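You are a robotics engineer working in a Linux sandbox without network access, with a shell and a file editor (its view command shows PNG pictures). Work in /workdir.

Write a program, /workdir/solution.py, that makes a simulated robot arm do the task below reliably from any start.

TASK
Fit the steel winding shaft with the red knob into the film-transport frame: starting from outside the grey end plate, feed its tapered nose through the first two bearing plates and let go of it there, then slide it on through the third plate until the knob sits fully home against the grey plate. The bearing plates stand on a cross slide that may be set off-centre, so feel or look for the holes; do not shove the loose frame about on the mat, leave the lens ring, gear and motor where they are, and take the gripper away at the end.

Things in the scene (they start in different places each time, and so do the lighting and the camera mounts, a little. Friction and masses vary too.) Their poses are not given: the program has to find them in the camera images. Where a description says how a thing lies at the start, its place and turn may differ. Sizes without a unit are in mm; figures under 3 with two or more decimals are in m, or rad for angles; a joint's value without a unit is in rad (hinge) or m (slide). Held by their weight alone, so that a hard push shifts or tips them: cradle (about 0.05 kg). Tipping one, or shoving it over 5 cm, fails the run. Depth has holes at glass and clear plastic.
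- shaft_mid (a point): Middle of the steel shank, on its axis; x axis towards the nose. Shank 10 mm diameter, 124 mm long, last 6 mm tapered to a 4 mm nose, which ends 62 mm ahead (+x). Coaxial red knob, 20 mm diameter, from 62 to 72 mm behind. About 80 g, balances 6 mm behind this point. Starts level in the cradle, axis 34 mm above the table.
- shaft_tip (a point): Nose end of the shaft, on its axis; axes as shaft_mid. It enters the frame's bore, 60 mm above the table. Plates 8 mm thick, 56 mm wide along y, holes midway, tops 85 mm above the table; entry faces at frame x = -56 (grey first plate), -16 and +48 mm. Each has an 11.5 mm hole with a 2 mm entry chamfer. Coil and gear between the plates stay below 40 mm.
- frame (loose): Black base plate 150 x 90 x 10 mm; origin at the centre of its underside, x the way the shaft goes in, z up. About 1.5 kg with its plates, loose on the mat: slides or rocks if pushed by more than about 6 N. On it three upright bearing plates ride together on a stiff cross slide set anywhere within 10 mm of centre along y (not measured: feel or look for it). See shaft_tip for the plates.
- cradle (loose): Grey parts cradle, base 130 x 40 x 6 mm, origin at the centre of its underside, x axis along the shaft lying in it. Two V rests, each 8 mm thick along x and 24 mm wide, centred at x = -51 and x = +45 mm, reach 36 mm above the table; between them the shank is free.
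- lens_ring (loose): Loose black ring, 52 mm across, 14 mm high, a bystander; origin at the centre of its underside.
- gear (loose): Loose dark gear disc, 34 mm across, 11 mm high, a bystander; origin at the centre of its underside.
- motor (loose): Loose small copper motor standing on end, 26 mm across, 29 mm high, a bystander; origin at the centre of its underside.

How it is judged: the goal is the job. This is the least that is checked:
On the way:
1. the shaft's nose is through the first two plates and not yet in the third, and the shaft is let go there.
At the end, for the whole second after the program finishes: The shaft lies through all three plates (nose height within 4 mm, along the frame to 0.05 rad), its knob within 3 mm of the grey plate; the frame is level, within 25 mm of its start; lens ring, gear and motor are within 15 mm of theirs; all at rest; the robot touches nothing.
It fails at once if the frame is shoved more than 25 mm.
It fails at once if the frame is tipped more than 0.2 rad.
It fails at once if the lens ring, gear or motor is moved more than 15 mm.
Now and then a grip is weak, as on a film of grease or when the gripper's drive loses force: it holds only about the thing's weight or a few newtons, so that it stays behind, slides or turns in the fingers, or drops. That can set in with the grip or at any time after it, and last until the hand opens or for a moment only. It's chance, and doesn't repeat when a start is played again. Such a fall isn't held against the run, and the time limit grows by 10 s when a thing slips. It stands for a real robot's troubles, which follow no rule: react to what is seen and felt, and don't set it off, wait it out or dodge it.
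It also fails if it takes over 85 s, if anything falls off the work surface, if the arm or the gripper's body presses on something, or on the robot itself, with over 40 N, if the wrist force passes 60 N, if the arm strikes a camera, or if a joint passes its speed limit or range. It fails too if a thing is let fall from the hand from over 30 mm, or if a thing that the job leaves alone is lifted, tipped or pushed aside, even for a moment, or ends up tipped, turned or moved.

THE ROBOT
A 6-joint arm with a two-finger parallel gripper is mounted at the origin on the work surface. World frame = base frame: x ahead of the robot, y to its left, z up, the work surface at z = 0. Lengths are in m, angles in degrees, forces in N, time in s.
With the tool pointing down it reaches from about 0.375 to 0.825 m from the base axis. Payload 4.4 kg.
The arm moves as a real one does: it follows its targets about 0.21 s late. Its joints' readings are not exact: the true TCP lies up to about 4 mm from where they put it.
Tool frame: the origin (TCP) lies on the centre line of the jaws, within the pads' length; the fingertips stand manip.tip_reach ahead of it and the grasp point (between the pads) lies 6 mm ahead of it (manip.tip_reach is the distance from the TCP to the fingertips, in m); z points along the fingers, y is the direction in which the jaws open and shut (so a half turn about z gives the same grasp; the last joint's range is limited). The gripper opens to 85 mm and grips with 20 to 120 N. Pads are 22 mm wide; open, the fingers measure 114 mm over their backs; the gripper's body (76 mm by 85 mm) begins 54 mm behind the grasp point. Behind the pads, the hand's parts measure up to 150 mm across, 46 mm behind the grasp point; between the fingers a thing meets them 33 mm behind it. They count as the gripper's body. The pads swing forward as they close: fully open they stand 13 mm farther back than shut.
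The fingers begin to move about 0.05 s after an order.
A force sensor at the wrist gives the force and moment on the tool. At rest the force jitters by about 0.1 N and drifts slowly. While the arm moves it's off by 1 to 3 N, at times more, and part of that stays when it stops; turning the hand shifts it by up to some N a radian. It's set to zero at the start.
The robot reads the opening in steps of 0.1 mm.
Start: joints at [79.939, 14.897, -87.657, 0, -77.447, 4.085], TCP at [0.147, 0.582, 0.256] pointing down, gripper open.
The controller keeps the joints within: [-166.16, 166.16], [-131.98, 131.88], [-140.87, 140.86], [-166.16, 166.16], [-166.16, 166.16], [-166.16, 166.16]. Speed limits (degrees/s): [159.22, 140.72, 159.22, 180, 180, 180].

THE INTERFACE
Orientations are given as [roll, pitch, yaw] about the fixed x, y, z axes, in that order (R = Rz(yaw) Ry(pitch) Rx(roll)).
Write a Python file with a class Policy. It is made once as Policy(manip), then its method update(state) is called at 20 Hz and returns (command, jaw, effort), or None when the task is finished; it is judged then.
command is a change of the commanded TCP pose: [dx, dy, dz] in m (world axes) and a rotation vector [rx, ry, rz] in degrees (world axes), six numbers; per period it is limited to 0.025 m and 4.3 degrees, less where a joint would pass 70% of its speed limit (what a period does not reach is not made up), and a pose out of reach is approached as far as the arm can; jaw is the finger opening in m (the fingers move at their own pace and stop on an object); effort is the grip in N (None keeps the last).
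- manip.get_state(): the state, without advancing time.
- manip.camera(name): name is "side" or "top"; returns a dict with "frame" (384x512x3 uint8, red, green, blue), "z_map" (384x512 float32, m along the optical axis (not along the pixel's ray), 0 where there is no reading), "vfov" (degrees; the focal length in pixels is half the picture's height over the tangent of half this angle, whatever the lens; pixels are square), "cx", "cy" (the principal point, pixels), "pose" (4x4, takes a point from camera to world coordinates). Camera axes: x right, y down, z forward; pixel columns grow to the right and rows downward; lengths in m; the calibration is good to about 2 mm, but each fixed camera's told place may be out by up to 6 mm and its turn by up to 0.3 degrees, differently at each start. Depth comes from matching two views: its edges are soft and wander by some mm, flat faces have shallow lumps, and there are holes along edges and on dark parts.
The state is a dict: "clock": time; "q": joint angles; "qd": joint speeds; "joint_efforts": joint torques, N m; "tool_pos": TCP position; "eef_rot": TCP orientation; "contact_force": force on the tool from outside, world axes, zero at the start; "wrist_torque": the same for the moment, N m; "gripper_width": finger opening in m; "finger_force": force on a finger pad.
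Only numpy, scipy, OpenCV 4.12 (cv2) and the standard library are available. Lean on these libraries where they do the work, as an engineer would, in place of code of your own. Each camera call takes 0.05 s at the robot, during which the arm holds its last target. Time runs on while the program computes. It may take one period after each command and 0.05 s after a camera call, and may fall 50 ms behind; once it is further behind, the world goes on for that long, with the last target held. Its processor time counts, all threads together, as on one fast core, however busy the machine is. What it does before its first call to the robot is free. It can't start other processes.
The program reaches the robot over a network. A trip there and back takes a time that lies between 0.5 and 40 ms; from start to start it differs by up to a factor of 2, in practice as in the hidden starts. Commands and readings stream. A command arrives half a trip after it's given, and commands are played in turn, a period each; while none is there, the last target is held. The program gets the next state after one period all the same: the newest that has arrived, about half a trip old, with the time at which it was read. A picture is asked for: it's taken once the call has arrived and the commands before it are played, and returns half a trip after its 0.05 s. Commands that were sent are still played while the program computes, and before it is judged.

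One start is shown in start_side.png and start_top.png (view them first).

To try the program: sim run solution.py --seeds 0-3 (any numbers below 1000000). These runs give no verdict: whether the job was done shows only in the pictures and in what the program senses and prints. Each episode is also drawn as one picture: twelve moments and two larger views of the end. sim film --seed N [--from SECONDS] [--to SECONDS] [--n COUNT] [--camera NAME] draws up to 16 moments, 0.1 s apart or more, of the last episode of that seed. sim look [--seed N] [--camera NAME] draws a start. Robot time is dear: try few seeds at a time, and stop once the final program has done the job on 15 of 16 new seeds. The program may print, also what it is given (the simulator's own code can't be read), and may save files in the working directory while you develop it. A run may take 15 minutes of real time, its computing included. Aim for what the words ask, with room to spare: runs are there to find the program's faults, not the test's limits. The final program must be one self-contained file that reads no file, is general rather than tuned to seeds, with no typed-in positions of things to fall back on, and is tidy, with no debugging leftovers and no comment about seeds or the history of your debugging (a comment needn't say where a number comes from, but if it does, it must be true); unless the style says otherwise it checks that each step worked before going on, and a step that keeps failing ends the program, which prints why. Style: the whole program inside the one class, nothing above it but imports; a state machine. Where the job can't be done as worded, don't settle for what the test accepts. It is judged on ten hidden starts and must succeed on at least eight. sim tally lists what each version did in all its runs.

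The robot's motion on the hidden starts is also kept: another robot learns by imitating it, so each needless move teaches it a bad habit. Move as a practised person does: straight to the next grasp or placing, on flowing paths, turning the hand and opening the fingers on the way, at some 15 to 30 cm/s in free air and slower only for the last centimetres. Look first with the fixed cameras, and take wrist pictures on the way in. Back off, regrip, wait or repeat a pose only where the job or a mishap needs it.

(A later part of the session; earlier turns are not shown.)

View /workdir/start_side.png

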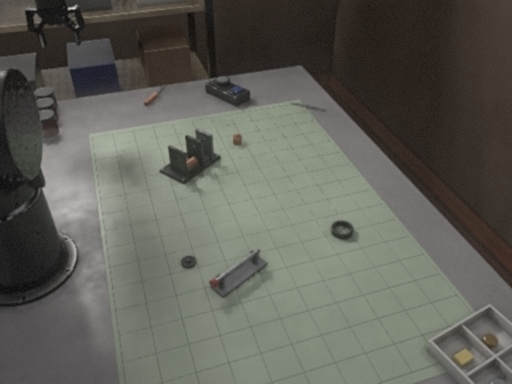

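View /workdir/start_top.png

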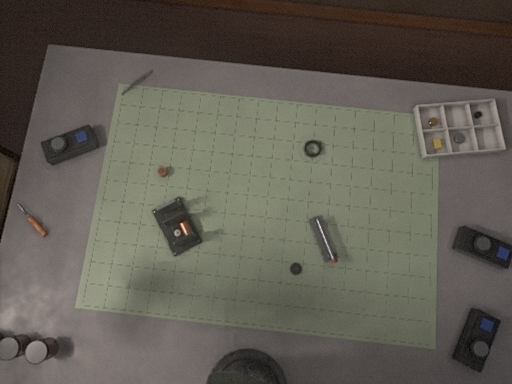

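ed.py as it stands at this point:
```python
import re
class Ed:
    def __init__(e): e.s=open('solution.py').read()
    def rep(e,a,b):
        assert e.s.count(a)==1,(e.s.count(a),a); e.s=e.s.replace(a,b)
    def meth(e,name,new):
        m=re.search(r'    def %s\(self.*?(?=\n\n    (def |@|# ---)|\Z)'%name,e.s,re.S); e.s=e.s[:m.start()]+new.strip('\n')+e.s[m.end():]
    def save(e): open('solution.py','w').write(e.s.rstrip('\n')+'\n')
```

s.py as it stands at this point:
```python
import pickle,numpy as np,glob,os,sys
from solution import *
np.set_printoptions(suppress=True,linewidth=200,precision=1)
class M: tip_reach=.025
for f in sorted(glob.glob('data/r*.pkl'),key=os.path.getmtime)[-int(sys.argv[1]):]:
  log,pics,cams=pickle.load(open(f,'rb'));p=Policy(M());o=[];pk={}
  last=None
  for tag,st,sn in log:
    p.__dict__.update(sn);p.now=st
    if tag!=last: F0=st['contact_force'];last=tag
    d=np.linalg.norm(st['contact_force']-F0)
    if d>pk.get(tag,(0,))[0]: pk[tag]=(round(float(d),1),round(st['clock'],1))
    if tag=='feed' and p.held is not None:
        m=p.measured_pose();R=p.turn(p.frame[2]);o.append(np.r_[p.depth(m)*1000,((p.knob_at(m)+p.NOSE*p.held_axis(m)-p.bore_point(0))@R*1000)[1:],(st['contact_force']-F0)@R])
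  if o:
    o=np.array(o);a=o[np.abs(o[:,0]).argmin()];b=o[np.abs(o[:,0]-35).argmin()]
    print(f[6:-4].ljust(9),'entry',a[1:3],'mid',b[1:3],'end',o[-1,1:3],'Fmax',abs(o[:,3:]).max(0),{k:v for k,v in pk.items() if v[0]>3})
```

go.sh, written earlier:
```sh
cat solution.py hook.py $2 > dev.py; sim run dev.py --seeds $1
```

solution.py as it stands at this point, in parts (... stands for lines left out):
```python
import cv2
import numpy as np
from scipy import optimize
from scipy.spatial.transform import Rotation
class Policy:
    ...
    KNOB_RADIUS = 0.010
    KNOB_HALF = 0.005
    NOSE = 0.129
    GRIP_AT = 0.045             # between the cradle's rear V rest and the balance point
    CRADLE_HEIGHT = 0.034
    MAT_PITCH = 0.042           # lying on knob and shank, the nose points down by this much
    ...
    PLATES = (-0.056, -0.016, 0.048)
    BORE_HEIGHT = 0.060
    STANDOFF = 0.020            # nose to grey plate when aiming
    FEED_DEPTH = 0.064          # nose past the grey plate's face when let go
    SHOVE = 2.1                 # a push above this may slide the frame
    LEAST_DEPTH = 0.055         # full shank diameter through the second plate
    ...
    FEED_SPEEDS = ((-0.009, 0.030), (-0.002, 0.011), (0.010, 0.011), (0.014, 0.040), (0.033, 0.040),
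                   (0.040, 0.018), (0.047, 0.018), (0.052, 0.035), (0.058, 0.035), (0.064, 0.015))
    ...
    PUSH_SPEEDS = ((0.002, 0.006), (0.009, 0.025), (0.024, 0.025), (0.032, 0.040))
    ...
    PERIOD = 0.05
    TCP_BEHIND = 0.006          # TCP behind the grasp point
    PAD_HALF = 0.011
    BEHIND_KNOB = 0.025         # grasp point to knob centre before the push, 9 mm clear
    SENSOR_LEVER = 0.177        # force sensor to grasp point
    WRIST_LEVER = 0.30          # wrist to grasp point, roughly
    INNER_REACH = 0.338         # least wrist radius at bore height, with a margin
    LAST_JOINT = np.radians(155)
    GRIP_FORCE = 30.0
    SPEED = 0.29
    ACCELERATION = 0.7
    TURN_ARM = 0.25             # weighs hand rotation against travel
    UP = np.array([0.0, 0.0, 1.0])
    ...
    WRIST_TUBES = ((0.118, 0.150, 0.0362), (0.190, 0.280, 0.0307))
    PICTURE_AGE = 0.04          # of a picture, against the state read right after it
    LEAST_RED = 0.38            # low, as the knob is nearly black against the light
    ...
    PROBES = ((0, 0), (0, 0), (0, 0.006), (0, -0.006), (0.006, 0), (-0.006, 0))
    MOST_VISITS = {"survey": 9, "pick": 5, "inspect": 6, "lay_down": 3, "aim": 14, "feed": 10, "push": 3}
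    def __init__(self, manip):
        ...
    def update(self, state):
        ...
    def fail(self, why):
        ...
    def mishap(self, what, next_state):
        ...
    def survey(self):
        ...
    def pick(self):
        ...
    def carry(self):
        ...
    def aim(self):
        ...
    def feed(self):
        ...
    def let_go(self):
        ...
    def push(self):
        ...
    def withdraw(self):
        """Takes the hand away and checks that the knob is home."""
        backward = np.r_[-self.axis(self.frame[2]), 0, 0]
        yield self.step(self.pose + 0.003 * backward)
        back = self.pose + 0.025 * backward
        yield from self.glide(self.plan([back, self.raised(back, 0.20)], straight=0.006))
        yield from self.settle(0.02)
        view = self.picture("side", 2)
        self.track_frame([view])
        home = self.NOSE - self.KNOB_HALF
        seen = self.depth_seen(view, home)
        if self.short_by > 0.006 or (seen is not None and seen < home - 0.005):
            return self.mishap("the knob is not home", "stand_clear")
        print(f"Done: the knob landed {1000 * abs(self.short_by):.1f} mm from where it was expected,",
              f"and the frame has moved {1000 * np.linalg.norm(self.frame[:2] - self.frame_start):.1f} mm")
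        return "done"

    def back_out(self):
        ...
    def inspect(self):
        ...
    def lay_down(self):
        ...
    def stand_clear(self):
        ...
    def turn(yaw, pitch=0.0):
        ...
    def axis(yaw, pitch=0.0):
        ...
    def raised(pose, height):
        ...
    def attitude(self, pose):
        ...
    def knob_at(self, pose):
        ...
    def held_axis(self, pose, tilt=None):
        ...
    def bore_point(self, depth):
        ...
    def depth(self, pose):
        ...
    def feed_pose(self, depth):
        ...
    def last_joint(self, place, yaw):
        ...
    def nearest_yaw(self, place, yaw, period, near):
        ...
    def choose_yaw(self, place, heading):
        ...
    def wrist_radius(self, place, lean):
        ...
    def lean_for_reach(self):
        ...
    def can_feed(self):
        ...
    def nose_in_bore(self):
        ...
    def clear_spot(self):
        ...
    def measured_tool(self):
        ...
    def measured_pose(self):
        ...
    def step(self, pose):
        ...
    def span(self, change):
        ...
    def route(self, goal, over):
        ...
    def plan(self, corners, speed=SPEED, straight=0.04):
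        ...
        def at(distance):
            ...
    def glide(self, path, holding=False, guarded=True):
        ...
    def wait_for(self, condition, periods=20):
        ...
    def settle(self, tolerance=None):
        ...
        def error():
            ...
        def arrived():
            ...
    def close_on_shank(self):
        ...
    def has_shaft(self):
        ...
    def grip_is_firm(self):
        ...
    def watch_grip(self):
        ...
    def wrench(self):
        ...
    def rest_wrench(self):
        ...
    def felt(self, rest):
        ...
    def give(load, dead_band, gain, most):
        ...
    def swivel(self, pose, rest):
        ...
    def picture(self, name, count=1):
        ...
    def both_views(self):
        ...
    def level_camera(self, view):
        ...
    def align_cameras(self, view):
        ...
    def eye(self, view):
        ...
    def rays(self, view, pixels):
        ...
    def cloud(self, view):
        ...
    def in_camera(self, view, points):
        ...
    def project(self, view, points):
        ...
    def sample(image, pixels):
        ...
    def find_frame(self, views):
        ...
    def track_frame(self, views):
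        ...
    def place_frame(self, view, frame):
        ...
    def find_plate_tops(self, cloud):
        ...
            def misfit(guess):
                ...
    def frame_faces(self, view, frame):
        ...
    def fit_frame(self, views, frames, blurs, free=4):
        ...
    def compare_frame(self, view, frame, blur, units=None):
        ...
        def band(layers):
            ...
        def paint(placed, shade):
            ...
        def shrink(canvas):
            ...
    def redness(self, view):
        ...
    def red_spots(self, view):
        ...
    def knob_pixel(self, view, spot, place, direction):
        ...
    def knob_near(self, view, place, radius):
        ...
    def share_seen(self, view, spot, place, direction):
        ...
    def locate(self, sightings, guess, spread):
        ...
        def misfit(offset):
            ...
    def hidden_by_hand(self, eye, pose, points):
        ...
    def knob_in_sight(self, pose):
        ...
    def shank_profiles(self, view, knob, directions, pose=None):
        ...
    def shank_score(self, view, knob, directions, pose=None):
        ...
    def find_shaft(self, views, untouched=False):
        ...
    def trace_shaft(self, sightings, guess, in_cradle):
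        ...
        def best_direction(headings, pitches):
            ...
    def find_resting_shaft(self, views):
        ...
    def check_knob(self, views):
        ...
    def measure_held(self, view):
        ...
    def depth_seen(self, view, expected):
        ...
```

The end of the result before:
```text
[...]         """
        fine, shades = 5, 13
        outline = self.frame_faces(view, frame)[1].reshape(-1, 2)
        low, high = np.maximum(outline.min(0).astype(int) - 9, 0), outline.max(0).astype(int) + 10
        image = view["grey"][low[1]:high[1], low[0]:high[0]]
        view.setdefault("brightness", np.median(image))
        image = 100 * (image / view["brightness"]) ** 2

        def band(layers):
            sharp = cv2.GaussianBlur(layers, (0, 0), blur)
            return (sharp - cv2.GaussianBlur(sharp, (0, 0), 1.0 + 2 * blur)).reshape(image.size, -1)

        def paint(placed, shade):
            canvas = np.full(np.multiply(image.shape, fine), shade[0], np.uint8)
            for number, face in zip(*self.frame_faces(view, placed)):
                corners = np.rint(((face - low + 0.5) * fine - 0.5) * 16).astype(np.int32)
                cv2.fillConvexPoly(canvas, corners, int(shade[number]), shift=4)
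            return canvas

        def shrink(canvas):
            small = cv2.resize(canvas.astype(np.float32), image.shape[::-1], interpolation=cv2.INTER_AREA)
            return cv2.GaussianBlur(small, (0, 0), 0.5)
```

```bash
cd /workdir && cat > c9.py <<'E'
exec(open('c8.py').read().split('ims=[]')[0])
for n,V,C in sets():
    p=solution.Policy(M());p.cameras={k:c.copy() for k,c in C.items()}
    r=p.find_plate_tops(p.cloud(V[0]));f=p.fit_frame(V[:1],[np.r_[r,0]],(2,2,1.5,1.5,1,1))[0]
    s=f[:2]-p.eye(V[1])[:2];s/=np.linalg.norm(s);l=np.array([-s[1],s[0]]);B=np.array([s,l])
    t=time.time();G=np.array([[p.compare_frame(V[1],f+np.r_[s*a+l*b,0,0],.6) for a in np.arange(-8,9)*.0025] for b in np.arange(-8,9)*.002]);t=(time.time()-t)/289
    i,j=np.unravel_index(G.argmax(),G.shape)
    c=p.fit_frame([V[1]],[f],(3,2,1.5),free=2)[0];c2=p.fit_frame([V[1]],[f],(2,1.5,1),free=2)[0];q=p.place_frame(V[1],f)
    print(n.ljust(9),'best',(j-8)*2.5,(i-8)*2,'coarse',B@(c-f)[:2]*1e3,'gentle',B@(c2-f)[:2]*1e3,'placed',B@(q-f)[:2]*1e3,'%.4f'%t)
    if n in('-58_653','-63_487'): print((G/G.max()*100).astype(int))
E
OMP_NUM_THREADS=1 python3 c9.py
```

```text
0         best 0.0 2 coarse [-0.9  1.1] gentle [-0.2  0.8] placed [-0.3  1. ] 0.0066
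1         best -5.0 -6 coarse [-4.9 -6.5] gentle [-4.2 -6.3] placed [-4.9 -6.8] 0.0070
2         best 7.5 0 coarse [ 1.8 -0.1] gentle [ 1.5 -0.1] placed [8.8 0.1] 0.0117
3         best 2.5 2 coarse [0.9 1.4] gentle [1.8 1.4] placed [3.5 1.6] 0.0087
4         best -7.5 0 coarse [-6.1  0.6] gentle [-5.7  0.8] placed [-6.2  0.6] 0.0078
5         best 2.5 0 coarse [0.1 0.1] gentle [0.5 0.3] placed [2.6 0.2] 0.0076
6         best -2.5 0 coarse [-4.8 -0.6] gentle [-3.3 -0.5] placed [-5.1 -0.6] 0.0086
7         best 2.5 -2 coarse [-1.6 -2.3] gentle [-0.2 -2. ] placed [ 3.2 -2.1] 0.0088
-125_461  best -2.5 0 coarse [-3.3 -0.7] gentle [-2.5 -0.7] placed [-3.2 -0.6] 0.0077
-175_492  best 0.0 0 coarse [-0.1 -0.4] gentle [ 0.6 -0.3] placed [ 0.8 -0.4] 0.0082
-49_541   best -5.0 2 coarse [-6.5  2.3] gentle [-5.5  2.2] placed [-4.7  2.3] 0.0095
-51_558   best 0.0 6 coarse [-1.4  5.5] gentle [-0.9  5.2] placed [0.2 5.8] 0.0100
-56_590   best 2.5 -6 coarse [-1.5 -2.5] gentle [-0.8 -1.6] placed [-0.1 -3.6] 0.0096
-58_653   best -2.5 10 coarse [-5.  5.] gentle [-4.9  3.2] placed [-13.1   5.8] 0.0105
[[  5   7   6   3   2   2   3   4   3   3   3   4   4   4   5   5   5]
 [  3   7   8   5   2   2   2   3   3   3   3   3   3   3   3   3   3]
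 [  2   5   9   7   3   2   2   3   4   3   3   3   3   3   2   2   2]
 [  1   3   8   9   6   2   2   3   4   4   4   4   4   4   2   2   2]
 [  1   2   6   9   8   4   2   3   5   7   7   6   5   3   2   2   2]
 [  2   2   4   9  11   8   5   5   7  10   9   7   4   3   2   2   3]
 [  2   1   3   7  12  12   9   9  10  11   9   5   3   3   3   4   4]
 [  3   2   2   6  12  17  16  14  12   8   6   5   4   5   6   5   3]
 [  4   3   3   6  14  22  24  17   9   4   4   5   7   9   7   5   2]
 [  5   6   7  10  18  26  26  15   6   2   5  10  13  11   7   4   2]
 [  9  13  17  22  26  26  24  17  11   9  13  16  14  10   6   4   2]
 [ 18  27  36  39  35  29  30  31  31  29  25  18  14  11   8   5   4]
 [ 33  48  57  57  51  49  55  65  67  50  33  21  16  14  12  10   8]
 [ 47  56  61  64  66  73  88 100  86  60  39  24  19  18  17  15  13]
 [ 44  45  47  53  63  74  81  71  58  41  25  14  11  11  12  12  11]
 [ 30  29  33  43  56  58  47  34  28  23  16   8   4   4   5   6   5]
 [ 20  22  31  43  47  37  26  17  15  17  18  12   7   4   5   6   5]]
-59_528   best 5.0 4 coarse [2.  3.8] gentle [1.7 3.3] placed [4.3 3.9] 0.0107
-63_487   best 5.0 2 coarse [-1.   1.1] gentle [-0.8  1.2] placed [4.3 1.3] 0.0106
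[[  1   3   5   7   7   6   5   5   6   8  11  12  10   6   3   5   9]
 [  2   2   3   5   7   9   8   8   8  10  13  12   7   3   3   7  11]
 [  3   3   3   4   6   9  11  11  12  14  13   8   3   2   6  10  12]
 [  4   4   3   3   4   8  12  15  17  16  11   4   1   5  11  14  11]
 [  3   3   3   3   4   7  14  20  23  19   8   2   3  10  16  15  10]
 [  2   2   3   4   6  10  18  27  30  22  11   8  12  18  19  15   9]
 [  1   2   4   8  13  21  30  39  40  33  26  26  29  27  19  13   9]
 [  2   4   8  16  27  40  53  60  58  55  55  56  50  35  21  13  10]
 [  5   9  16  27  44  65  81  84  82  84  90  86  67  43  25  15  11]
 [  8  13  22  37  58  79  92  93  93  97 100  86  64  39  22  12   9]
 [  9  14  23  36  53  66  68  69  72  76  72  57  40  26  15   9   7]
 [  7  12  20  31  40  42  41  44  52  55  47  35  25  19  16  13  10]
 [  5   9  16  22  23  20  21  27  36  36  28  20  14  13  15  16  14]
 [  4   8  12  13  10   8  12  20  25  22  16  10   7   7   9  12  12]
 [  5   7   9   6   4   5  11  17  17  14  10   7   6   5   5   6   8]
 [  5   7   5   2   2   6  12  14  12  10   8   7   6   4   3   3   5]
 [  5   4   2   1   3   8  11  10   8   7   7   6   6   4   3   3   4]]
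-82_420   best 2.5 10 coarse [-0.9  7.4] gentle [-0.3  7.4] placed [1.9 8.7] 0.0103
-97_504   best 2.5 2 coarse [0.3 2.2] gentle [0.7 2.3] placed [3.2 2.6] 0.0095
115_610   best 2.5 4 coarse [-3.2  3.3] gentle [-2.3  3.2] placed [3.5 3.6] 0.0115
151_505   best -5.0 0 coarse [-5.8 -0.4] gentle [-5.1 -0.5] placed [-5.6 -0.6] 0.0099
151_509   best -5.0 0 coarse [-5.8 -0.4] gentle [-5.1 -0.5] placed [-5.6 -0.6] 0.0090
159_589   best -5.0 -2 coarse [-5.4 -0.2] gentle [-4.8 -0.7] placed [-5.2 -0.9] 0.0096
15_555    best -2.5 0 coarse [-4.7 -0.4] gentle [-3.4 -0.3] placed [-4.9 -0.3] 0.0116
171_546   best 0.0 0 coarse [-3.6  0.3] gentle [-2.1  0.3] placed [-1.1  0.6] 0.0088
60_629    best -5.0 -2 coarse [-4.2 -2.4] gentle [-3.7 -2.2] placed [-4.6 -2.2] 0.0084
62_542    best 0.0 2 coarse [-1.2  1.5] gentle [-0.7  1.6] placed [-1.  2.] 0.0087
69_525    best 5.0 0 coarse [-0.   0.4] gentle [0.9 0.3] placed [4.8 0.4] 0.0080
74_610    best 0.0 -2 coarse [-1.6 -1.8] gentle [-0.4 -1.7] placed [ 1.5 -1.7] 0.0076
84_523    best -7.5 0 coarse [-6.4  0.4] gentle [-6.   0.6] placed [-6.5  0.4] 0.0087
```

```bash
cd /workdir && cat > e.py <<'E'
from ed import Ed
e=Ed()
e.meth('place_frame','''
    def place_frame(self, view, frame):
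        """Finds the frame's x and y in one view. Scans come first, as a fit alone may lock on to a parallel edge."""
        sight = frame[:2] - self.eye(view)[:2]
        bearing = np.arctan2(sight[1], sight[0])
        for heading, blur in ((bearing + np.pi / 2, 1.0), (bearing, 0.6)):
            options = frame + np.arange(-6, 7)[:, None] * np.r_[0.0025 * self.axis(heading)[:2], 0, 0]
            frame = max(options, key=lambda option: self.compare_frame(view, option, blur))
        return self.fit_frame([view], [frame], (0.7, 0.7, 0.7), free=2)[0]
''')
e.save()
E
python3 e.py; OMP_NUM_THREADS=1 python3 c9.py | grep best | cut -c1-25,60-; OMP_NUM_THREADS=1 python3 c8.py
```

```text
0         best 0.0 2 coarplaced [-0.1  0.6] 0.0092
1         best -5.0 -6 co] placed [-5.  -6.8] 0.0096
2         best 7.5 0 coarplaced [8.  0.2] 0.0127
3         best 2.5 2 coared [3.2 1.8] 0.0098
4         best -7.5 0 coa placed [-6.7  0.4] 0.0091
5         best 2.5 0 coared [2.6 0.2] 0.0097
6         best -2.5 0 coa placed [-2.8  0.1] 0.0121
7         best 2.5 -2 coa placed [ 2.9 -2.1] 0.0094
-125_461  best -2.5 0 coa placed [-2.9 -0.5] 0.0107
-175_492  best 0.0 0 coarplaced [ 1.1 -0.3] 0.0115
-49_541   best -5.0 2 coa placed [-5.4  2.5] 0.0121
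-51_558   best 0.0 6 coarplaced [-0.3  5.7] 0.0105
-56_590   best 2.5 -6 coa placed [ 2.4 -5.3] 0.0114
-58_653   best -2.5 10 coplaced [-2.7 10.2] 0.0129
-59_528   best 5.0 4 coared [4.5 4. ] 0.0129
-63_487   best 5.0 2 coarplaced [4.6 1.7] 0.0104
-82_420   best 2.5 10 coa placed [2.1 9.6] 0.0091
-97_504   best 2.5 2 coared [4.7 2.9] 0.0092
115_610   best 2.5 4 coarplaced [2.4 4.6] 0.0117
151_505   best -5.0 0 coa placed [-4.9 -0.6] 0.0101
151_509   best -5.0 0 coa placed [-4.9 -0.6] 0.0085
159_589   best -5.0 -2 co] placed [-5.1 -1. ] 0.0094
15_555    best -2.5 0 coa placed [-3.   0.2] 0.0108
171_546   best 0.0 0 coarplaced [-0.9  0.6] 0.0088
60_629    best -5.0 -2 co] placed [-5.1 -2.3] 0.0083
62_542    best 0.0 2 coarplaced [-0.7  2.4] 0.0091
69_525    best 5.0 0 coaraced [4.7 0.2] 0.0088
74_610    best 0.0 -2 coa placed [ 0.9 -1.9] 0.0079
84_523    best -7.5 0 coa placed [-7.   0.3] 0.0089
0         [ 1.7 -0.5 63.5  6.3] [ 1.6 -0.4 63.5  6.2]  [ 40  53  62  66  73  88 100  88  69  54  45  36  27] [ 64  68  75  89 100  89  75  65  57] 0.78
1         [ -4.7   7.6 -96.7  -3. ] [ -4.8   7.6 -96.7  -2.9]  [ 48  64  72  78  86  95 100  91  74  55  40  28  20] [ 62  66  75  88 100  89  71  57  47] 0.71
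2         [-1.3 -5.6 30.  -8.3] [-1.7 -8.3 29.8 -8.7] CHANGED [ 56  71  70  67  71  87 100  81  53  30  20  17  17] [ 67  73  81  90 100  92  80  69  62] 0.93
3         [ 1.1 -3.6 79.7  2.6] [ 1.  -3.9 79.7  2.5]  [ 44  57  66  71  77  89 100  87  67  53  45  38  31] [ 66  72  80  93 100  91  80  75  73] 0.7
4         [ 2.5  6.1 84.5  2.5] [ 2.6  6.3 84.5  2.4]  [ 50  54  49  45  54  78 100  82  51  30  21  23  24] [ 70  77  86  95 100  96  89  83  79] 0.72
5         [ -1.5  -1.6 -18.5  -3.7] [ -1.7  -2.4 -18.5  -3.6]  [ 62  73  79  81  85  95 100  92  75  57  45  38  34] [ 90  92  96  98 100  98  95  91  89] 0.85
6         [ 1.8  5.8 15.1 -7.7] [ 1.9  3.2 15.1 -8.6] CHANGED [ 28  42  60  75  86  95 100  95  84  72  62  54  46] [ 65  73  83  95 100  88  73  61  53] 0.76
7         [  -3.4    0.2 -101.     9.4] [  -4.    -2.4 -100.9    9.4] CHANGED [ 50  66  75  81  88  96 100  93  82  68  52  40  33] [ 57  60  68  83 100  85  65  52  44] 0.49
-125_461  [   0.5    5.1 -125.6    2.3] [   1.2    5.4 -125.6    2.9]  [ 34  48  62  75  86  94 100  98  88  73  54  36  24] [ 52  60  72  88 100  87  71  59  53] 0.72
-175_492  [  -0.    -0.8 -175.6    7.4] [  -0.    -0.8 -175.6    7.3]  [ 44  60  67  71  79  93 100  87  65  46  34  28  24] [ 81  87  92  97 100  97  92  87  82] 0.77
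-49_541   [  3.1   5.1 -49.1   2.7] [  3.5   4.7 -49.1   3. ]  [ 28  44  63  79  88  95 100  93  77  60  48  41  38] [ 61  67  78  89 100  93  78  64  54] 0.78
-51_558   [  5.1  -1.4 -51.5   2.4] [  4.8  -1.7 -51.5   2.3]  [ 30  44  57  67  78  91 100  90  71  55  44  40  37] [ 67  75  85  97 100  91  78  67  60] 0.89
-56_590   [ -4.5   0.7 -56.2  -6.1] [ -5.1   0.2 -56.1  -6.6]  [ 67  69  67  67  75  89 100  87  66  45  33  27  22] [ 68  71  76  88 100  94  76  62  51] 0.9
-58_653   [  8.3  -0.8 -59.    5.2] [  9.5  -1.8 -58.9   5.5]  [ 58  63  65  66  73  89 100  85  58  38  24  19  18] [ 60  66  74  89 100  91  73  58  48] 0.83
-59_528   [  2.2  -4.8 -59.9  -0.5] [  2.   -5.5 -59.9  -0.5]  [ 19  34  54  71  83  93 100  93  74  55  39  29  21] [ 61  70  78  89 100  94  80  68  60] 0.85
-63_487   [  1.7   1.5 -63.2   2.3] [  0.6  -4.5 -63.1   3.4] CHANGED [ 49  70  86  90  90  94 100  92  70  46  27  15  10] [ 57  65  75  88 100  90  73  59  50] 0.77
-82_420   [  7.1  -3.2 -82.4  -2. ] [  7.1  -3.9 -82.4  -2. ]  [ 41  55  66  76  85  95 100  91  73  54  37  26  17] [ 58  63  74  89 100  89  72  61  54] 0.5
-97_504   [  1.5  -3.6 -97.1   1.7] [  1.3  -5.  -97.1   2. ]  [ 44  59  72  79  87  96 100  91  76  60  47  36  27] [ 66  69  77  89 100  89  73  61  53] 0.56
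115_610   [  4.2  -0.2 115.8   9.1] [  2.8  -3.9 116.1   9.2] CHANGED [ 55  67  69  71  77  90 100  84  60  41  28  22  20] [ 54  63  77  91 100  92  81  73  63] 0.63
151_505   [  0.7   4.8 151.3  -4.6] [  0.5   4.4 151.4  -4.7]  [ 41  55  67  75  84  94 100  92  76  58  46  37  32] [ 75  82  90  97 100  96  91  84  77] 0.55
151_509   [  0.7   4.8 151.3  -4.6] [  0.5   4.4 151.4  -4.7]  [ 41  55  67  75  84  94 100  92  76  58  46  37  32] [ 75  82  90  97 100  96  91  84  77] 0.72
159_589   [  0.3   4.6 159.3  -8.7] [  0.2   4.6 159.3  -8.8]  [ 58  63  67  69  75  88 100  91  70  54  53  61  58] [ 81  86  91  97 100  97  94  92  89] 0.7
15_555    [ 2.   4.9 15.  -8.4] [ 2.1  3.2 15.  -8.7] CHANGED [ 28  42  59  74  86  95 100  96  85  74  63  55  47] [ 64  73  82  95 100  89  74  61  54] 0.73
171_546   [  1.1   0.6 171.8  -1.6] [  1.    0.2 171.8  -1.5]  [ 57  62  63  69  80  93 100  86  66  51  43  41  41] [ 79  85  91  97 100  98  96  92  89] 0.71
60_629    [ 0.7  5.9 60.4  3. ] [ 0.7  5.9 60.4  3. ]  [ 52  60  66  73  81  92 100  92  77  61  51  44  38] [ 59  64  73  89 100  88  73  62  55] 0.74
62_542    [ 2.6  0.6 62.9 -3.5] [ 2.7  0.7 62.9 -3.5]  [ 44  53  59  66  76  90 100  89  71  55  44  37  29] [ 58  65  75  89 100  90  74  61  54] 0.78
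69_525    [ 1.1 -1.5 69.4 -3.2] [ 0.  -4.5 69.4 -2.9] CHANGED [ 43  50  57  63  78  90 100  88  80  70  62  48  37] [ 57  64  74  87 100  89  74  64  58] 0.8
74_610    [-1.3  1.3 74.2 -0.1] [-2.1 -1.  74.3 -0.4] CHANGED [ 42  54  61  74  88  99 100  96  93  84  69  54  39] [ 50  58  72  89 100  88  69  58  53] 0.74
84_523    [ 2.5  6.4 84.5  2.5] [ 2.5  6.7 84.5  2.5]  [ 50  54  48  45  55  78 100  81  51  30  21  24  24] [ 70  77  86  95 100  96  89  83  79] 0.58
```

```bash
cd /workdir && sh go.sh 9,109 2>&1 | tail -40; python3 s.py 2
```

```text
seed 9: ran (20.04 s, 0.33 s of it while the program computed)
  peaks (forces smoothed over 0.04 s; joint_speed as a share of its limit): {'wrist_N': 3.45, 'joint_speed': 0.46}
  printed:
      align pick [-3.9 -2.4]
      align aim [ 2.2 -1.8]
      aim True held [-45.4   0.   -0.9] d [-1.5  0.5  0.1] misfit 1.8 n 1 sight False
      depth exp 63.4 seen 61.7 short 0.0
      frame moved [ 0.5 -0.4 -0.2]
      depth exp 124.0 seen None short 0.2
    Done: the knob landed 0.2 mm from where it was expected, and the frame has moved 0.7 mm
      id -58_652 pick@0.0 carry@5.5 aim@8.2 feed@8.5 let_go@12.8 push@14.3 withdraw@17.3 done@18.5
seed 109: ran (20.52 s, 0.34 s of it while the program computed)
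  peaks (forces smoothed over 0.04 s; joint_speed as a share of its limit): {'wrist_N': 3.14, 'joint_speed': 0.48}
  printed:
      align pick [ 0.5 -0.3]
      align aim [-1.  -1.1]
      aim True held [-44.8  -0.   -1.5] d [ 0. -0.  0.] misfit 0.0 n 0 sight False
      depth exp 62.9 seen 59.6 short 0.0
      frame moved [ 0.5 -0.3 -0.1]
      depth exp 124.0 seen None short -0.9
    Done: the knob landed 0.9 mm from where it was expected, and the frame has moved 0.6 mm
      id -63_488 pick@0.0 carry@5.3 aim@8.6 feed@9.0 let_go@13.1 push@14.6 withdraw@17.8 done@19.0
seed 9 drawn, picture: /workdir/pics/film_50_9.png
seed 109 drawn, picture: /workdir/pics/film_50_109.png
2 run
-63_488   entry [0.4 0.9] mid [0.1 0.6] end [0.5 0.6] Fmax [0.7 0.8 0.7] {'carry': (3.1, 8.5), 'push': (4.0, 17.7), 'withdraw': (4.6, 18.7)}
-58_652   entry [0.4 0.6] mid [0.2 0.5] end [0.1 0.4] Fmax [0.6 0.8 0.9] {'pick': (3.2, 3.7), 'carry': (5.9, 7.9), 'withdraw': (3.7, 18.0)}
```

View /workdir/pics/film_50_109.png

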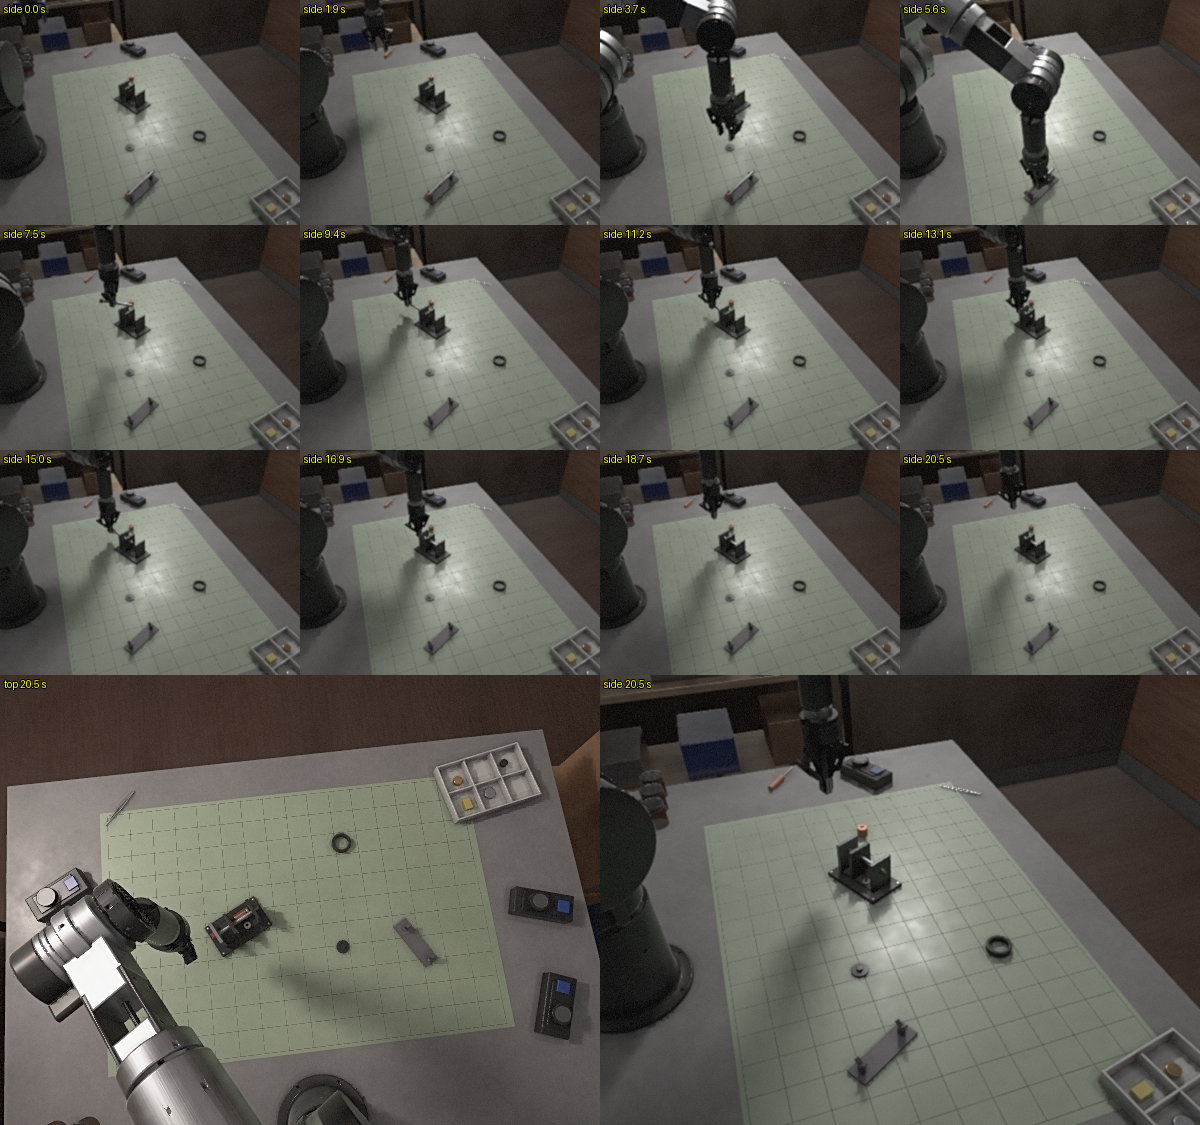

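```bash
cd /workdir && cat > e.py <<'E'
from ed import Ed
e=Ed()
e.rep('''        seen = self.depth_seen(view, home)
''','''        seen = self.depth_seen(view, home)
        if seen is None:
            seen = self.depth_seen(self.picture("top"), home)
''')
e.save()
E
python3 e.py; awk 'length>120' solution.py; python3 -m pyflakes solution.py 2>&1|head; sim run solution.py --seeds 200-203
```

```text
seed 200: ran (19.27 s, 0.29 s of it while the program computed)
  peaks (forces smoothed over 0.04 s; joint_speed as a share of its limit): {'wrist_N': 2.94, 'joint_speed': 0.34}
  printed:
    Done: the knob landed 0.4 mm from where it was expected, and the frame has moved 0.7 mm
seed 201: ran (21.82 s, 0.37 s of it while the program computed)
  peaks (forces smoothed over 0.04 s; joint_speed as a share of its limit): {'wrist_N': 3.43, 'joint_speed': 0.26}
  printed:
    Done: the knob landed 2.2 mm from where it was expected, and the frame has moved 1.4 mm
seed 202: ran (19.39 s, 0.43 s of it while the program computed)
  peaks (forces smoothed over 0.04 s; joint_speed as a share of its limit): {'wrist_N': 3.1, 'joint_speed': 0.3}
  printed:
    Done: the knob landed 0.9 mm from where it was expected, and the frame has moved 1.0 mm
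seed 203: ran (20.1 s, 0.31 s of it while the program computed)
  peaks (forces smoothed over 0.04 s; joint_speed as a share of its limit): {'wrist_N': 5.85, 'joint_speed': 0.46}
  printed:
    Done: the knob landed 1.0 mm from where it was expected, and the frame has moved 1.1 mm
seed 200 drawn, picture: /workdir/pics/film_54_200.png
seed 201 drawn, picture: /workdir/pics/film_54_201.png
seed 202 drawn, picture: /workdir/pics/film_54_202.png
seed 203 drawn, picture: /workdir/pics/film_54_203.png
4 run
```

```bash
cd /workdir && sim run solution.py --seeds 204-209
```

```text
seed 204: ran (25.77 s, 0.38 s of it while the program computed)
  peaks (forces smoothed over 0.04 s; joint_speed as a share of its limit): {'wrist_N': 3.47, 'joint_speed': 0.25}
  printed:
    9.8 s: the nose is blocked 3 mm into the frame
    Done: the knob landed 0.8 mm from where it was expected, and the frame has moved 1.6 mm
seed 205: ran (20.89 s, 0.29 s of it while the program computed)
  peaks (forces smoothed over 0.04 s; joint_speed as a share of its limit): {'wrist_N': 3.88, 'joint_speed': 0.32}
  printed:
    Done: the knob landed 0.5 mm from where it was expected, and the frame has moved 0.4 mm
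seed 206: ran (19.42 s, 0.42 s of it while the program computed)
  peaks (forces smoothed over 0.04 s; joint_speed as a share of its limit): {'wrist_N': 3.71, 'joint_speed': 0.52}
  printed:
    Done: the knob landed 0.9 mm from where it was expected, and the frame has moved 1.0 mm
seed 207: ran (19.95 s, 0.3 s of it while the program computed)
  peaks (forces smoothed over 0.04 s; joint_speed as a share of its limit): {'wrist_N': 3.68, 'joint_speed': 0.32}
  printed:
    Done: the knob landed 1.2 mm from where it was expected, and the frame has moved 1.5 mm
seed 208: ran (19.77 s, 0.28 s of it while the program computed)
  peaks (forces smoothed over 0.04 s; joint_speed as a share of its limit): {'wrist_N': 3.04, 'joint_speed': 0.48}
  printed:
    Done: the knob landed 0.7 mm from where it was expected, and the frame has moved 1.1 mm
seed 209: ran (20.54 s, 0.24 s of it while the program computed)
  peaks (forces smoothed over 0.04 s; joint_speed as a share of its limit): {'wrist_N': 3.31, 'joint_speed': 0.26}
  printed:
    Done: the knob landed 1.1 mm from where it was expected, and the frame has moved 0.7 mm
seed 204 drawn, picture: /workdir/pics/film_60_204.png
seed 205 drawn, picture: /workdir/pics/film_60_205.png
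seed 206 drawn, picture: /workdir/pics/film_60_206.png
seed 207 drawn, picture: /workdir/pics/film_60_207.png
seed 208 drawn, picture: /workdir/pics/film_60_208.png
seed 209 drawn, picture: /workdir/pics/film_60_209.png
6 run
```

```bash
cd /workdir && sim run solution.py --seeds 210-215
```

```text
seed 210: ran (22.55 s, 0.32 s of it while the program computed)
  peaks (forces smoothed over 0.04 s; joint_speed as a share of its limit): {'wrist_N': 3.91, 'joint_speed': 0.35}
  printed:
    5.8 s: the grip gave way
    Done: the knob landed 1.1 mm from where it was expected, and the frame has moved 0.5 mm
seed 211: ran (18.67 s, 0.33 s of it while the program computed)
  peaks (forces smoothed over 0.04 s; joint_speed as a share of its limit): {'wrist_N': 2.51, 'joint_speed': 0.24}
  printed:
    Done: the knob landed 0.2 mm from where it was expected, and the frame has moved 0.7 mm
seed 212: ran (18.37 s, 0.3 s of it while the program computed)
  peaks (forces smoothed over 0.04 s; joint_speed as a share of its limit): {'wrist_N': 2.42, 'joint_speed': 0.25}
  printed:
    Done: the knob landed 1.7 mm from where it was expected, and the frame has moved 0.3 mm
seed 213: ran (19.77 s, 0.24 s of it while the program computed)
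  peaks (forces smoothed over 0.04 s; joint_speed as a share of its limit): {'wrist_N': 3.35, 'joint_speed': 0.34}
  printed:
    Done: the knob landed 0.5 mm from where it was expected, and the frame has moved 3.0 mm
seed 214: ran (19.97 s, 0.26 s of it while the program computed)
  peaks (forces smoothed over 0.04 s; joint_speed as a share of its limit): {'wrist_N': 3.19, 'joint_speed': 0.49}
  printed:
    Done: the knob landed 0.1 mm from where it was expected, and the frame has moved 1.0 mm
seed 215: ran (20.52 s, 0.37 s of it while the program computed)
  peaks (forces smoothed over 0.04 s; joint_speed as a share of its limit): {'wrist_N': 2.66, 'joint_speed': 0.28}
  printed:
    Done: the knob landed 1.6 mm from where it was expected, and the frame has moved 1.0 mm
seed 210 drawn, picture: /workdir/pics/film_66_210.png
seed 211 drawn, picture: /workdir/pics/film_66_211.png
seed 212 drawn, picture: /workdir/pics/film_66_212.png
seed 213 drawn, picture: /workdir/pics/film_66_213.png
seed 214 drawn, picture: /workdir/pics/film_66_214.png
seed 215 drawn, picture: /workdir/pics/film_66_215.png
6 run
```

```bash
cd /workdir && cat > m.py <<'E'
import cv2,glob,numpy as np
for k,rng in enumerate((range(200,208),range(208,216))):
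    ims=[]
    for s in rng:
        im=cv2.imread(glob.glob('pics/film_*_%d.png'%s)[0])[675:]
        a=im[60:390,110:560];b=im[100:430,720:1170]
        im=(255*(np.hstack([a,b])/255)**.7).astype(np.uint8);cv2.putText(im,str(s),(5,20),0,.7,(0,255,255),2);ims.append(im)
    cv2.imwrite('pics/end%d.png'%k,np.vstack([np.hstack(ims[i:i+2]) for i in range(0,8,2)]))
E
python3 m.py; sim tally | tail -8
```

View /workdir/pics/end0.png

View /workdir/pics/end1.png

```text
version 14, dev.py: 1 runs, on seeds 21; peak wrist force 5 N, highest fall 0 mm, largest shift of a thing to be left alone 9 mm
version 15, dev.py: 1 runs, on seeds 22; peak wrist force 3 N, highest fall 69 mm, largest shift of a thing to be left alone 3 mm
version 16, dev.py: 1 runs, on seeds 21; peak wrist force 7 N, highest fall 9 mm, largest shift of a thing to be left alone 2 mm
version 17, dev.py: 1 runs, on seeds 23; peak wrist force 3 N, highest fall 2 mm, largest shift of a thing to be left alone 1 mm
version 18, solution.py: 10 runs, on seeds 100-109; peak wrist force 5 N, highest fall 0 mm, largest shift of a thing to be left alone 6 mm
version 19, dev.py: 2 runs, on seeds 104,109; peak wrist force 5 N, highest fall 6 mm, largest shift of a thing to be left alone 9 mm
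version 20, dev.py: 2 runs, on seeds 9,109; peak wrist force 4 N, highest fall 0 mm, largest shift of a thing to be left alone 2 mm
version 21, solution.py as it stands: 16 runs, on seeds 200-215; peak wrist force 6 N, highest fall 0 mm, largest shift of a thing to be left alone 4 mm
```

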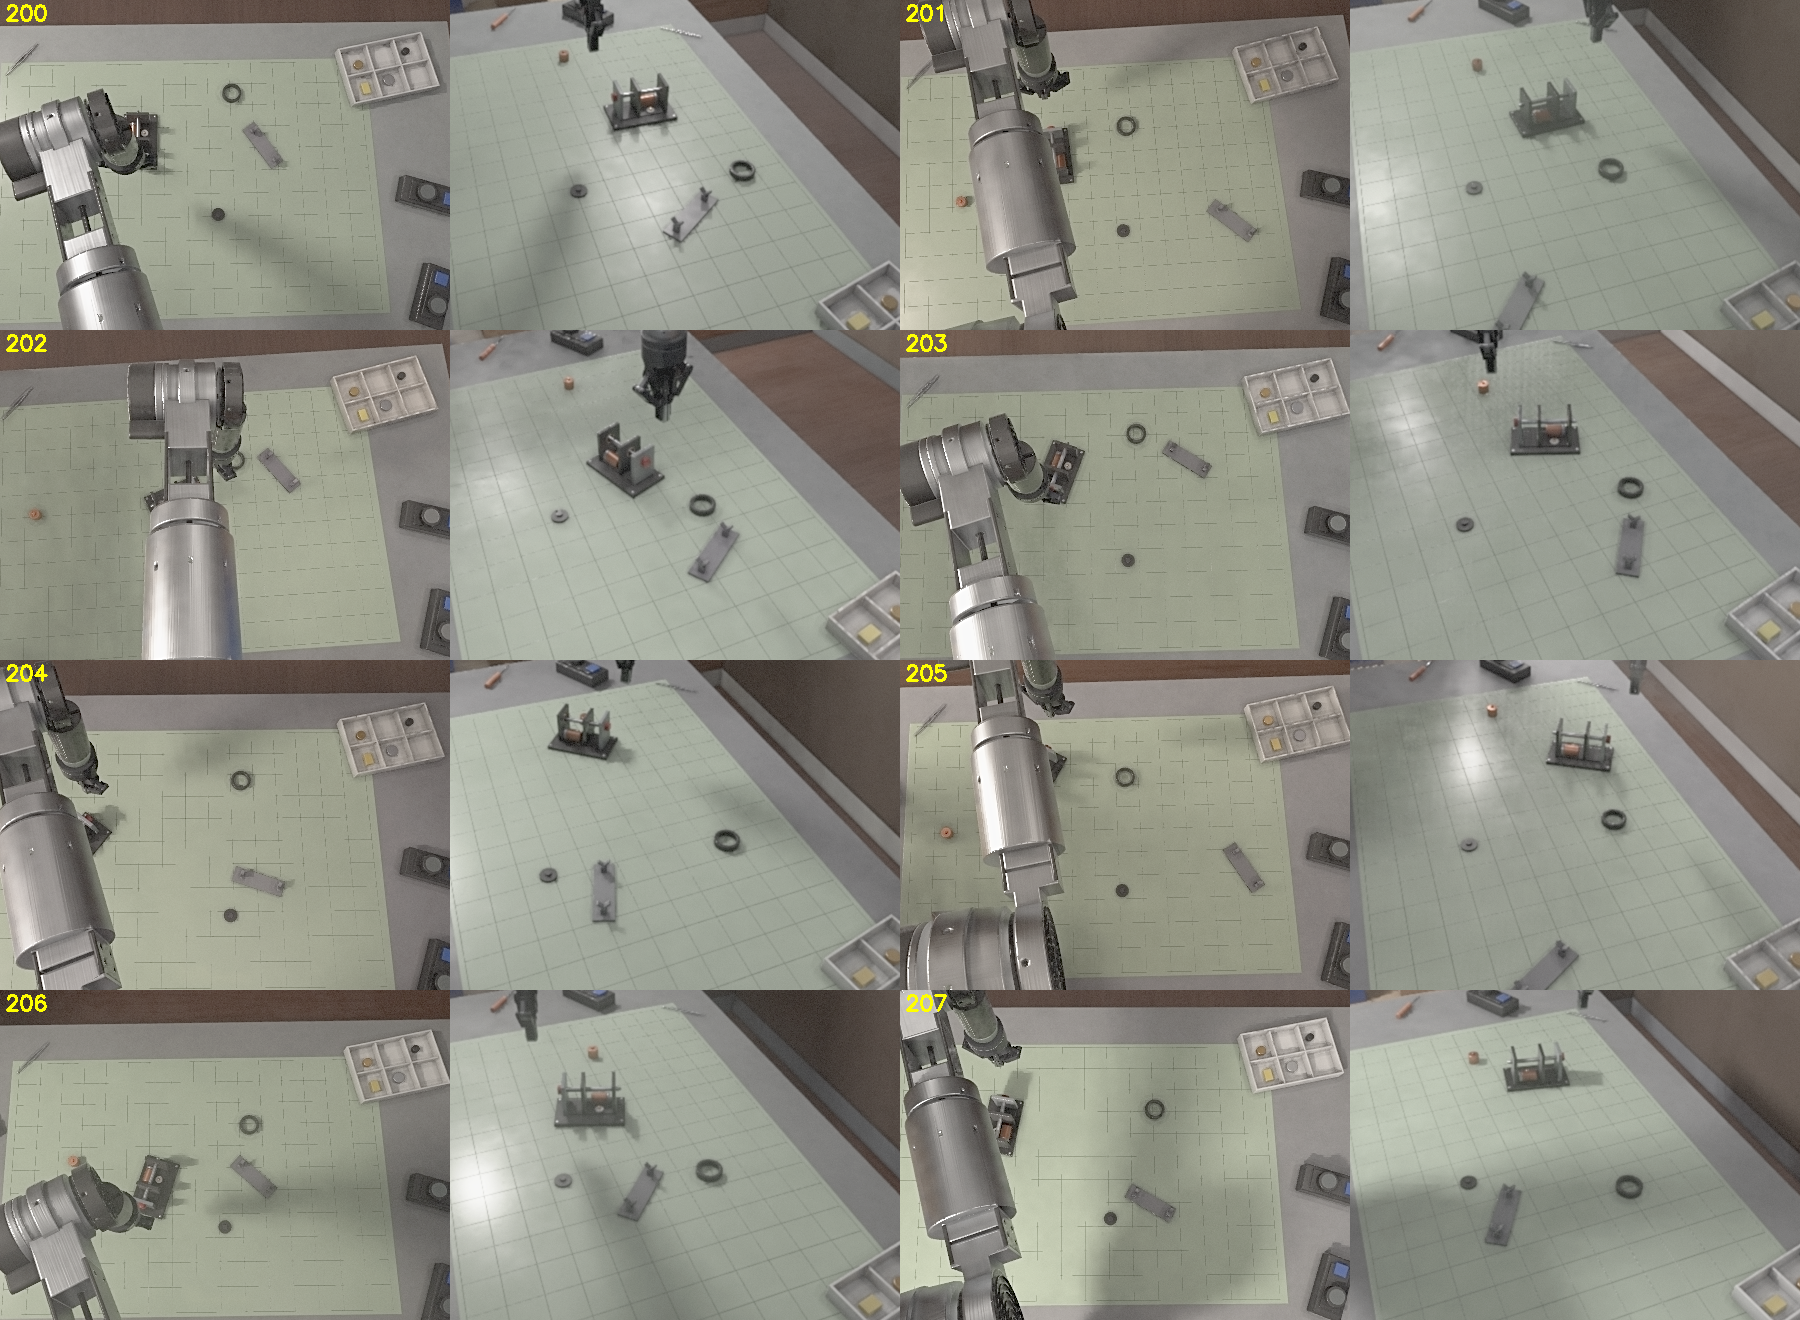

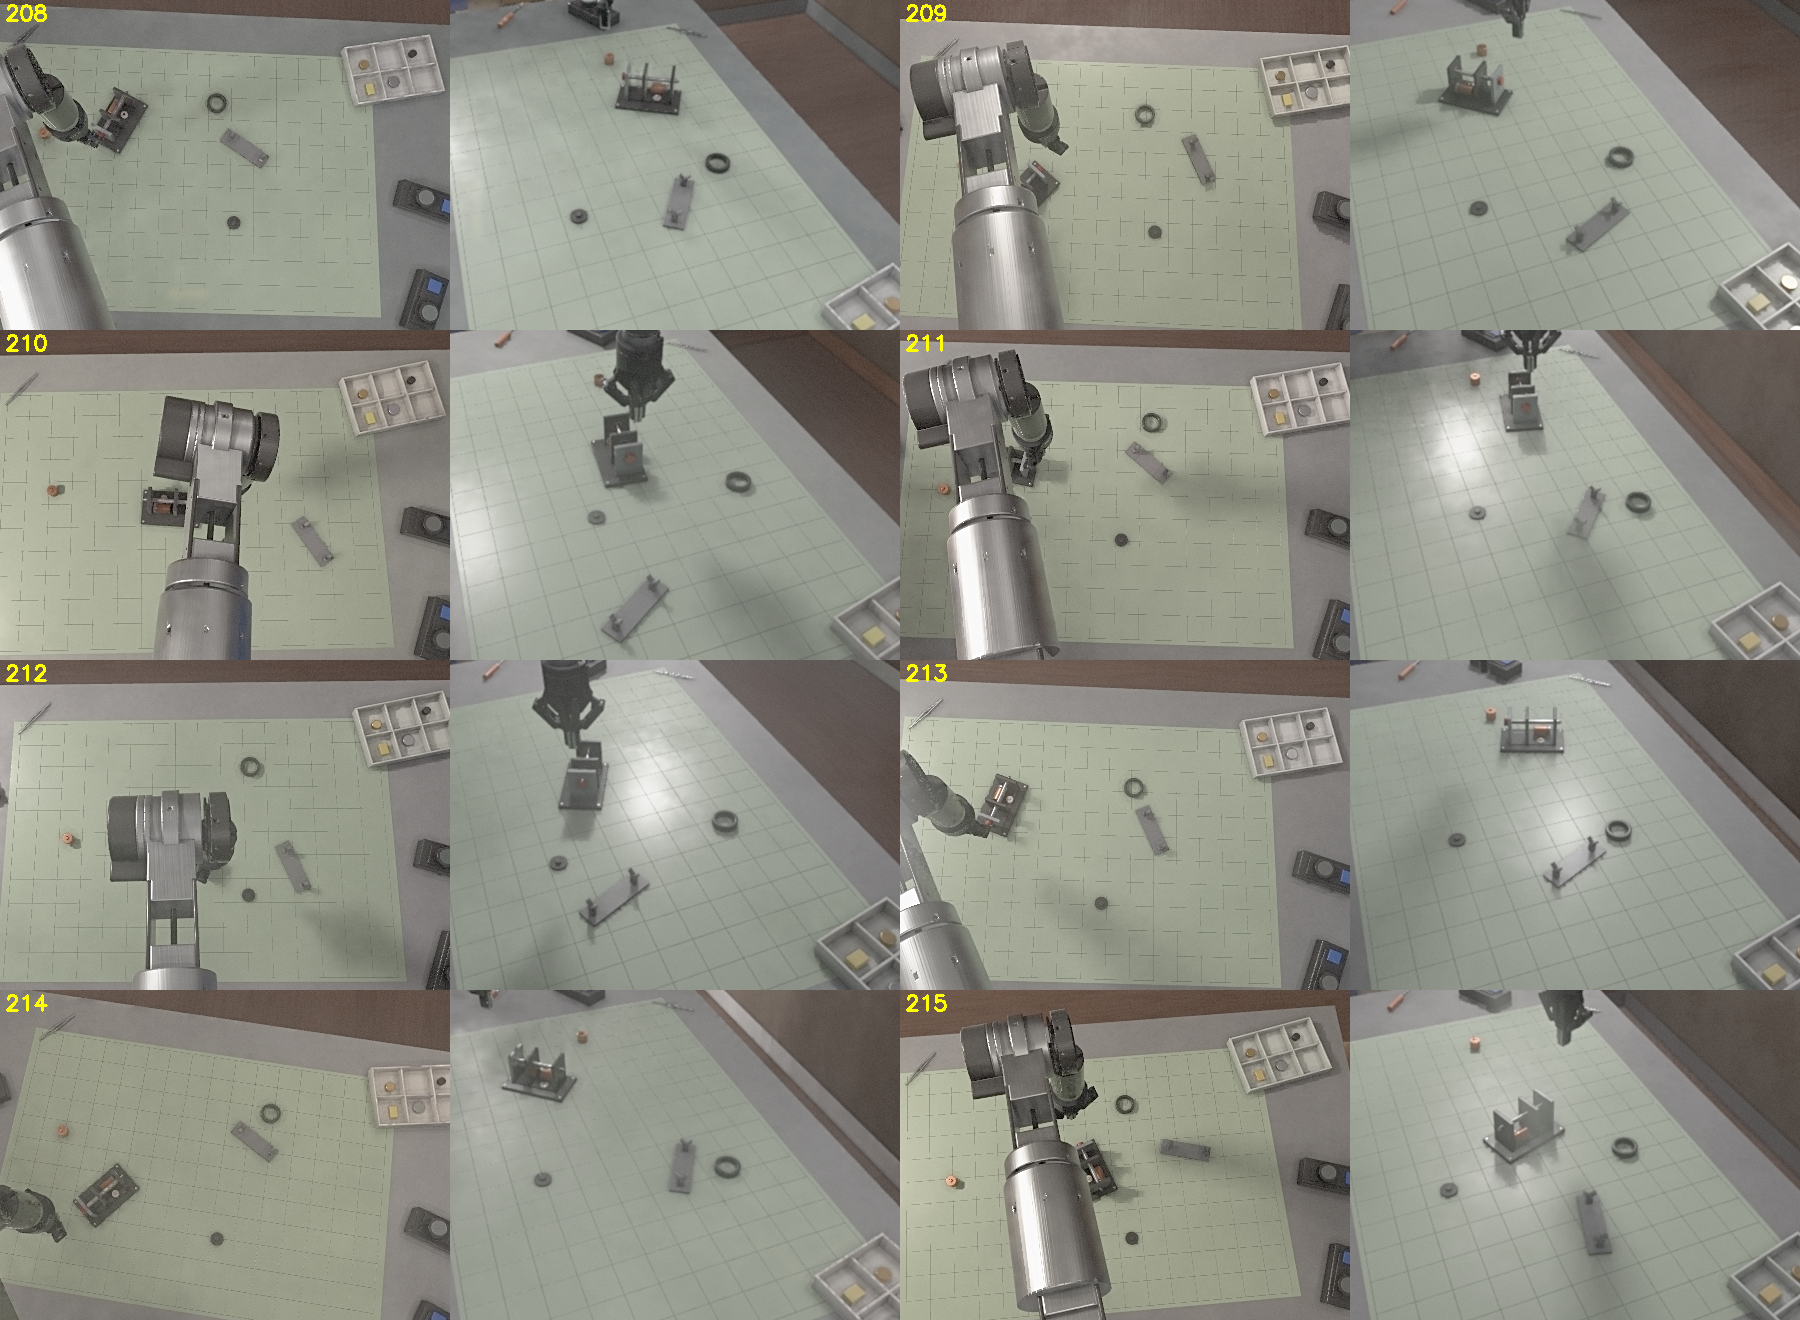

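```bash
cd /workdir && sim tally; grep -niE 'seed|debug|open\(|pickle|todo' solution.py; awk 'length>120' solution.py; python3 - <<'E'
import re,ast
s=open('/workdir/solution.py').read()
t=ast.parse(s);print([type(n).__name__ for n in t.body])
for n in re.findall(r'def (\w+)',s)+re.findall(r'^    ([A-Z_]+) =',s,re.M):
    if len(re.findall(r'\b%s\b'%n,s))<2: print('unused',n)
E
```

```text
versions 1-9: 27 runs
version 10, dev.py: 1 runs, on seeds 17; peak wrist force 3 N, highest fall 3 mm, largest shift of a thing to be left alone 31 mm
version 11, dev.py: 1 runs, on seeds 17; peak wrist force 3 N, highest fall 0 mm, largest shift of a thing to be left alone 6 mm
version 12, dev.py: 2 runs, on seeds 18-19; peak wrist force 6 N, highest fall 0 mm, largest shift of a thing to be left alone 3 mm
version 13, dev.py: 1 runs, on seeds 20; peak wrist force 3 N, highest fall 34 mm, largest shift of a thing to be left alone 15 mm
version 14, dev.py: 1 runs, on seeds 21; peak wrist force 5 N, highest fall 0 mm, largest shift of a thing to be left alone 9 mm
version 15, dev.py: 1 runs, on seeds 22; peak wrist force 3 N, highest fall 69 mm, largest shift of a thing to be left alone 3 mm
version 16, dev.py: 1 runs, on seeds 21; peak wrist force 7 N, highest fall 9 mm, largest shift of a thing to be left alone 2 mm
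version 17, dev.py: 1 runs, on seeds 23; peak wrist force 3 N, highest fall 2 mm, largest shift of a thing to be left alone 1 mm
version 18, solution.py: 10 runs, on seeds 100-109; peak wrist force 5 N, highest fall 0 mm, largest shift of a thing to be left alone 6 mm
version 19, dev.py: 2 runs, on seeds 104,109; peak wrist force 5 N, highest fall 6 mm, largest shift of a thing to be left alone 9 mm
version 20, dev.py: 2 runs, on seeds 9,109; peak wrist force 4 N, highest fall 0 mm, largest shift of a thing to be left alone 2 mm
version 21, solution.py as it stands: 16 runs, on seeds 200-215; peak wrist force 6 N, highest fall 0 mm, largest shift of a thing to be left alone 4 mm
['Import', 'Import', 'ImportFrom', 'ImportFrom', 'ClassDef']
unused __init__
unused update
```

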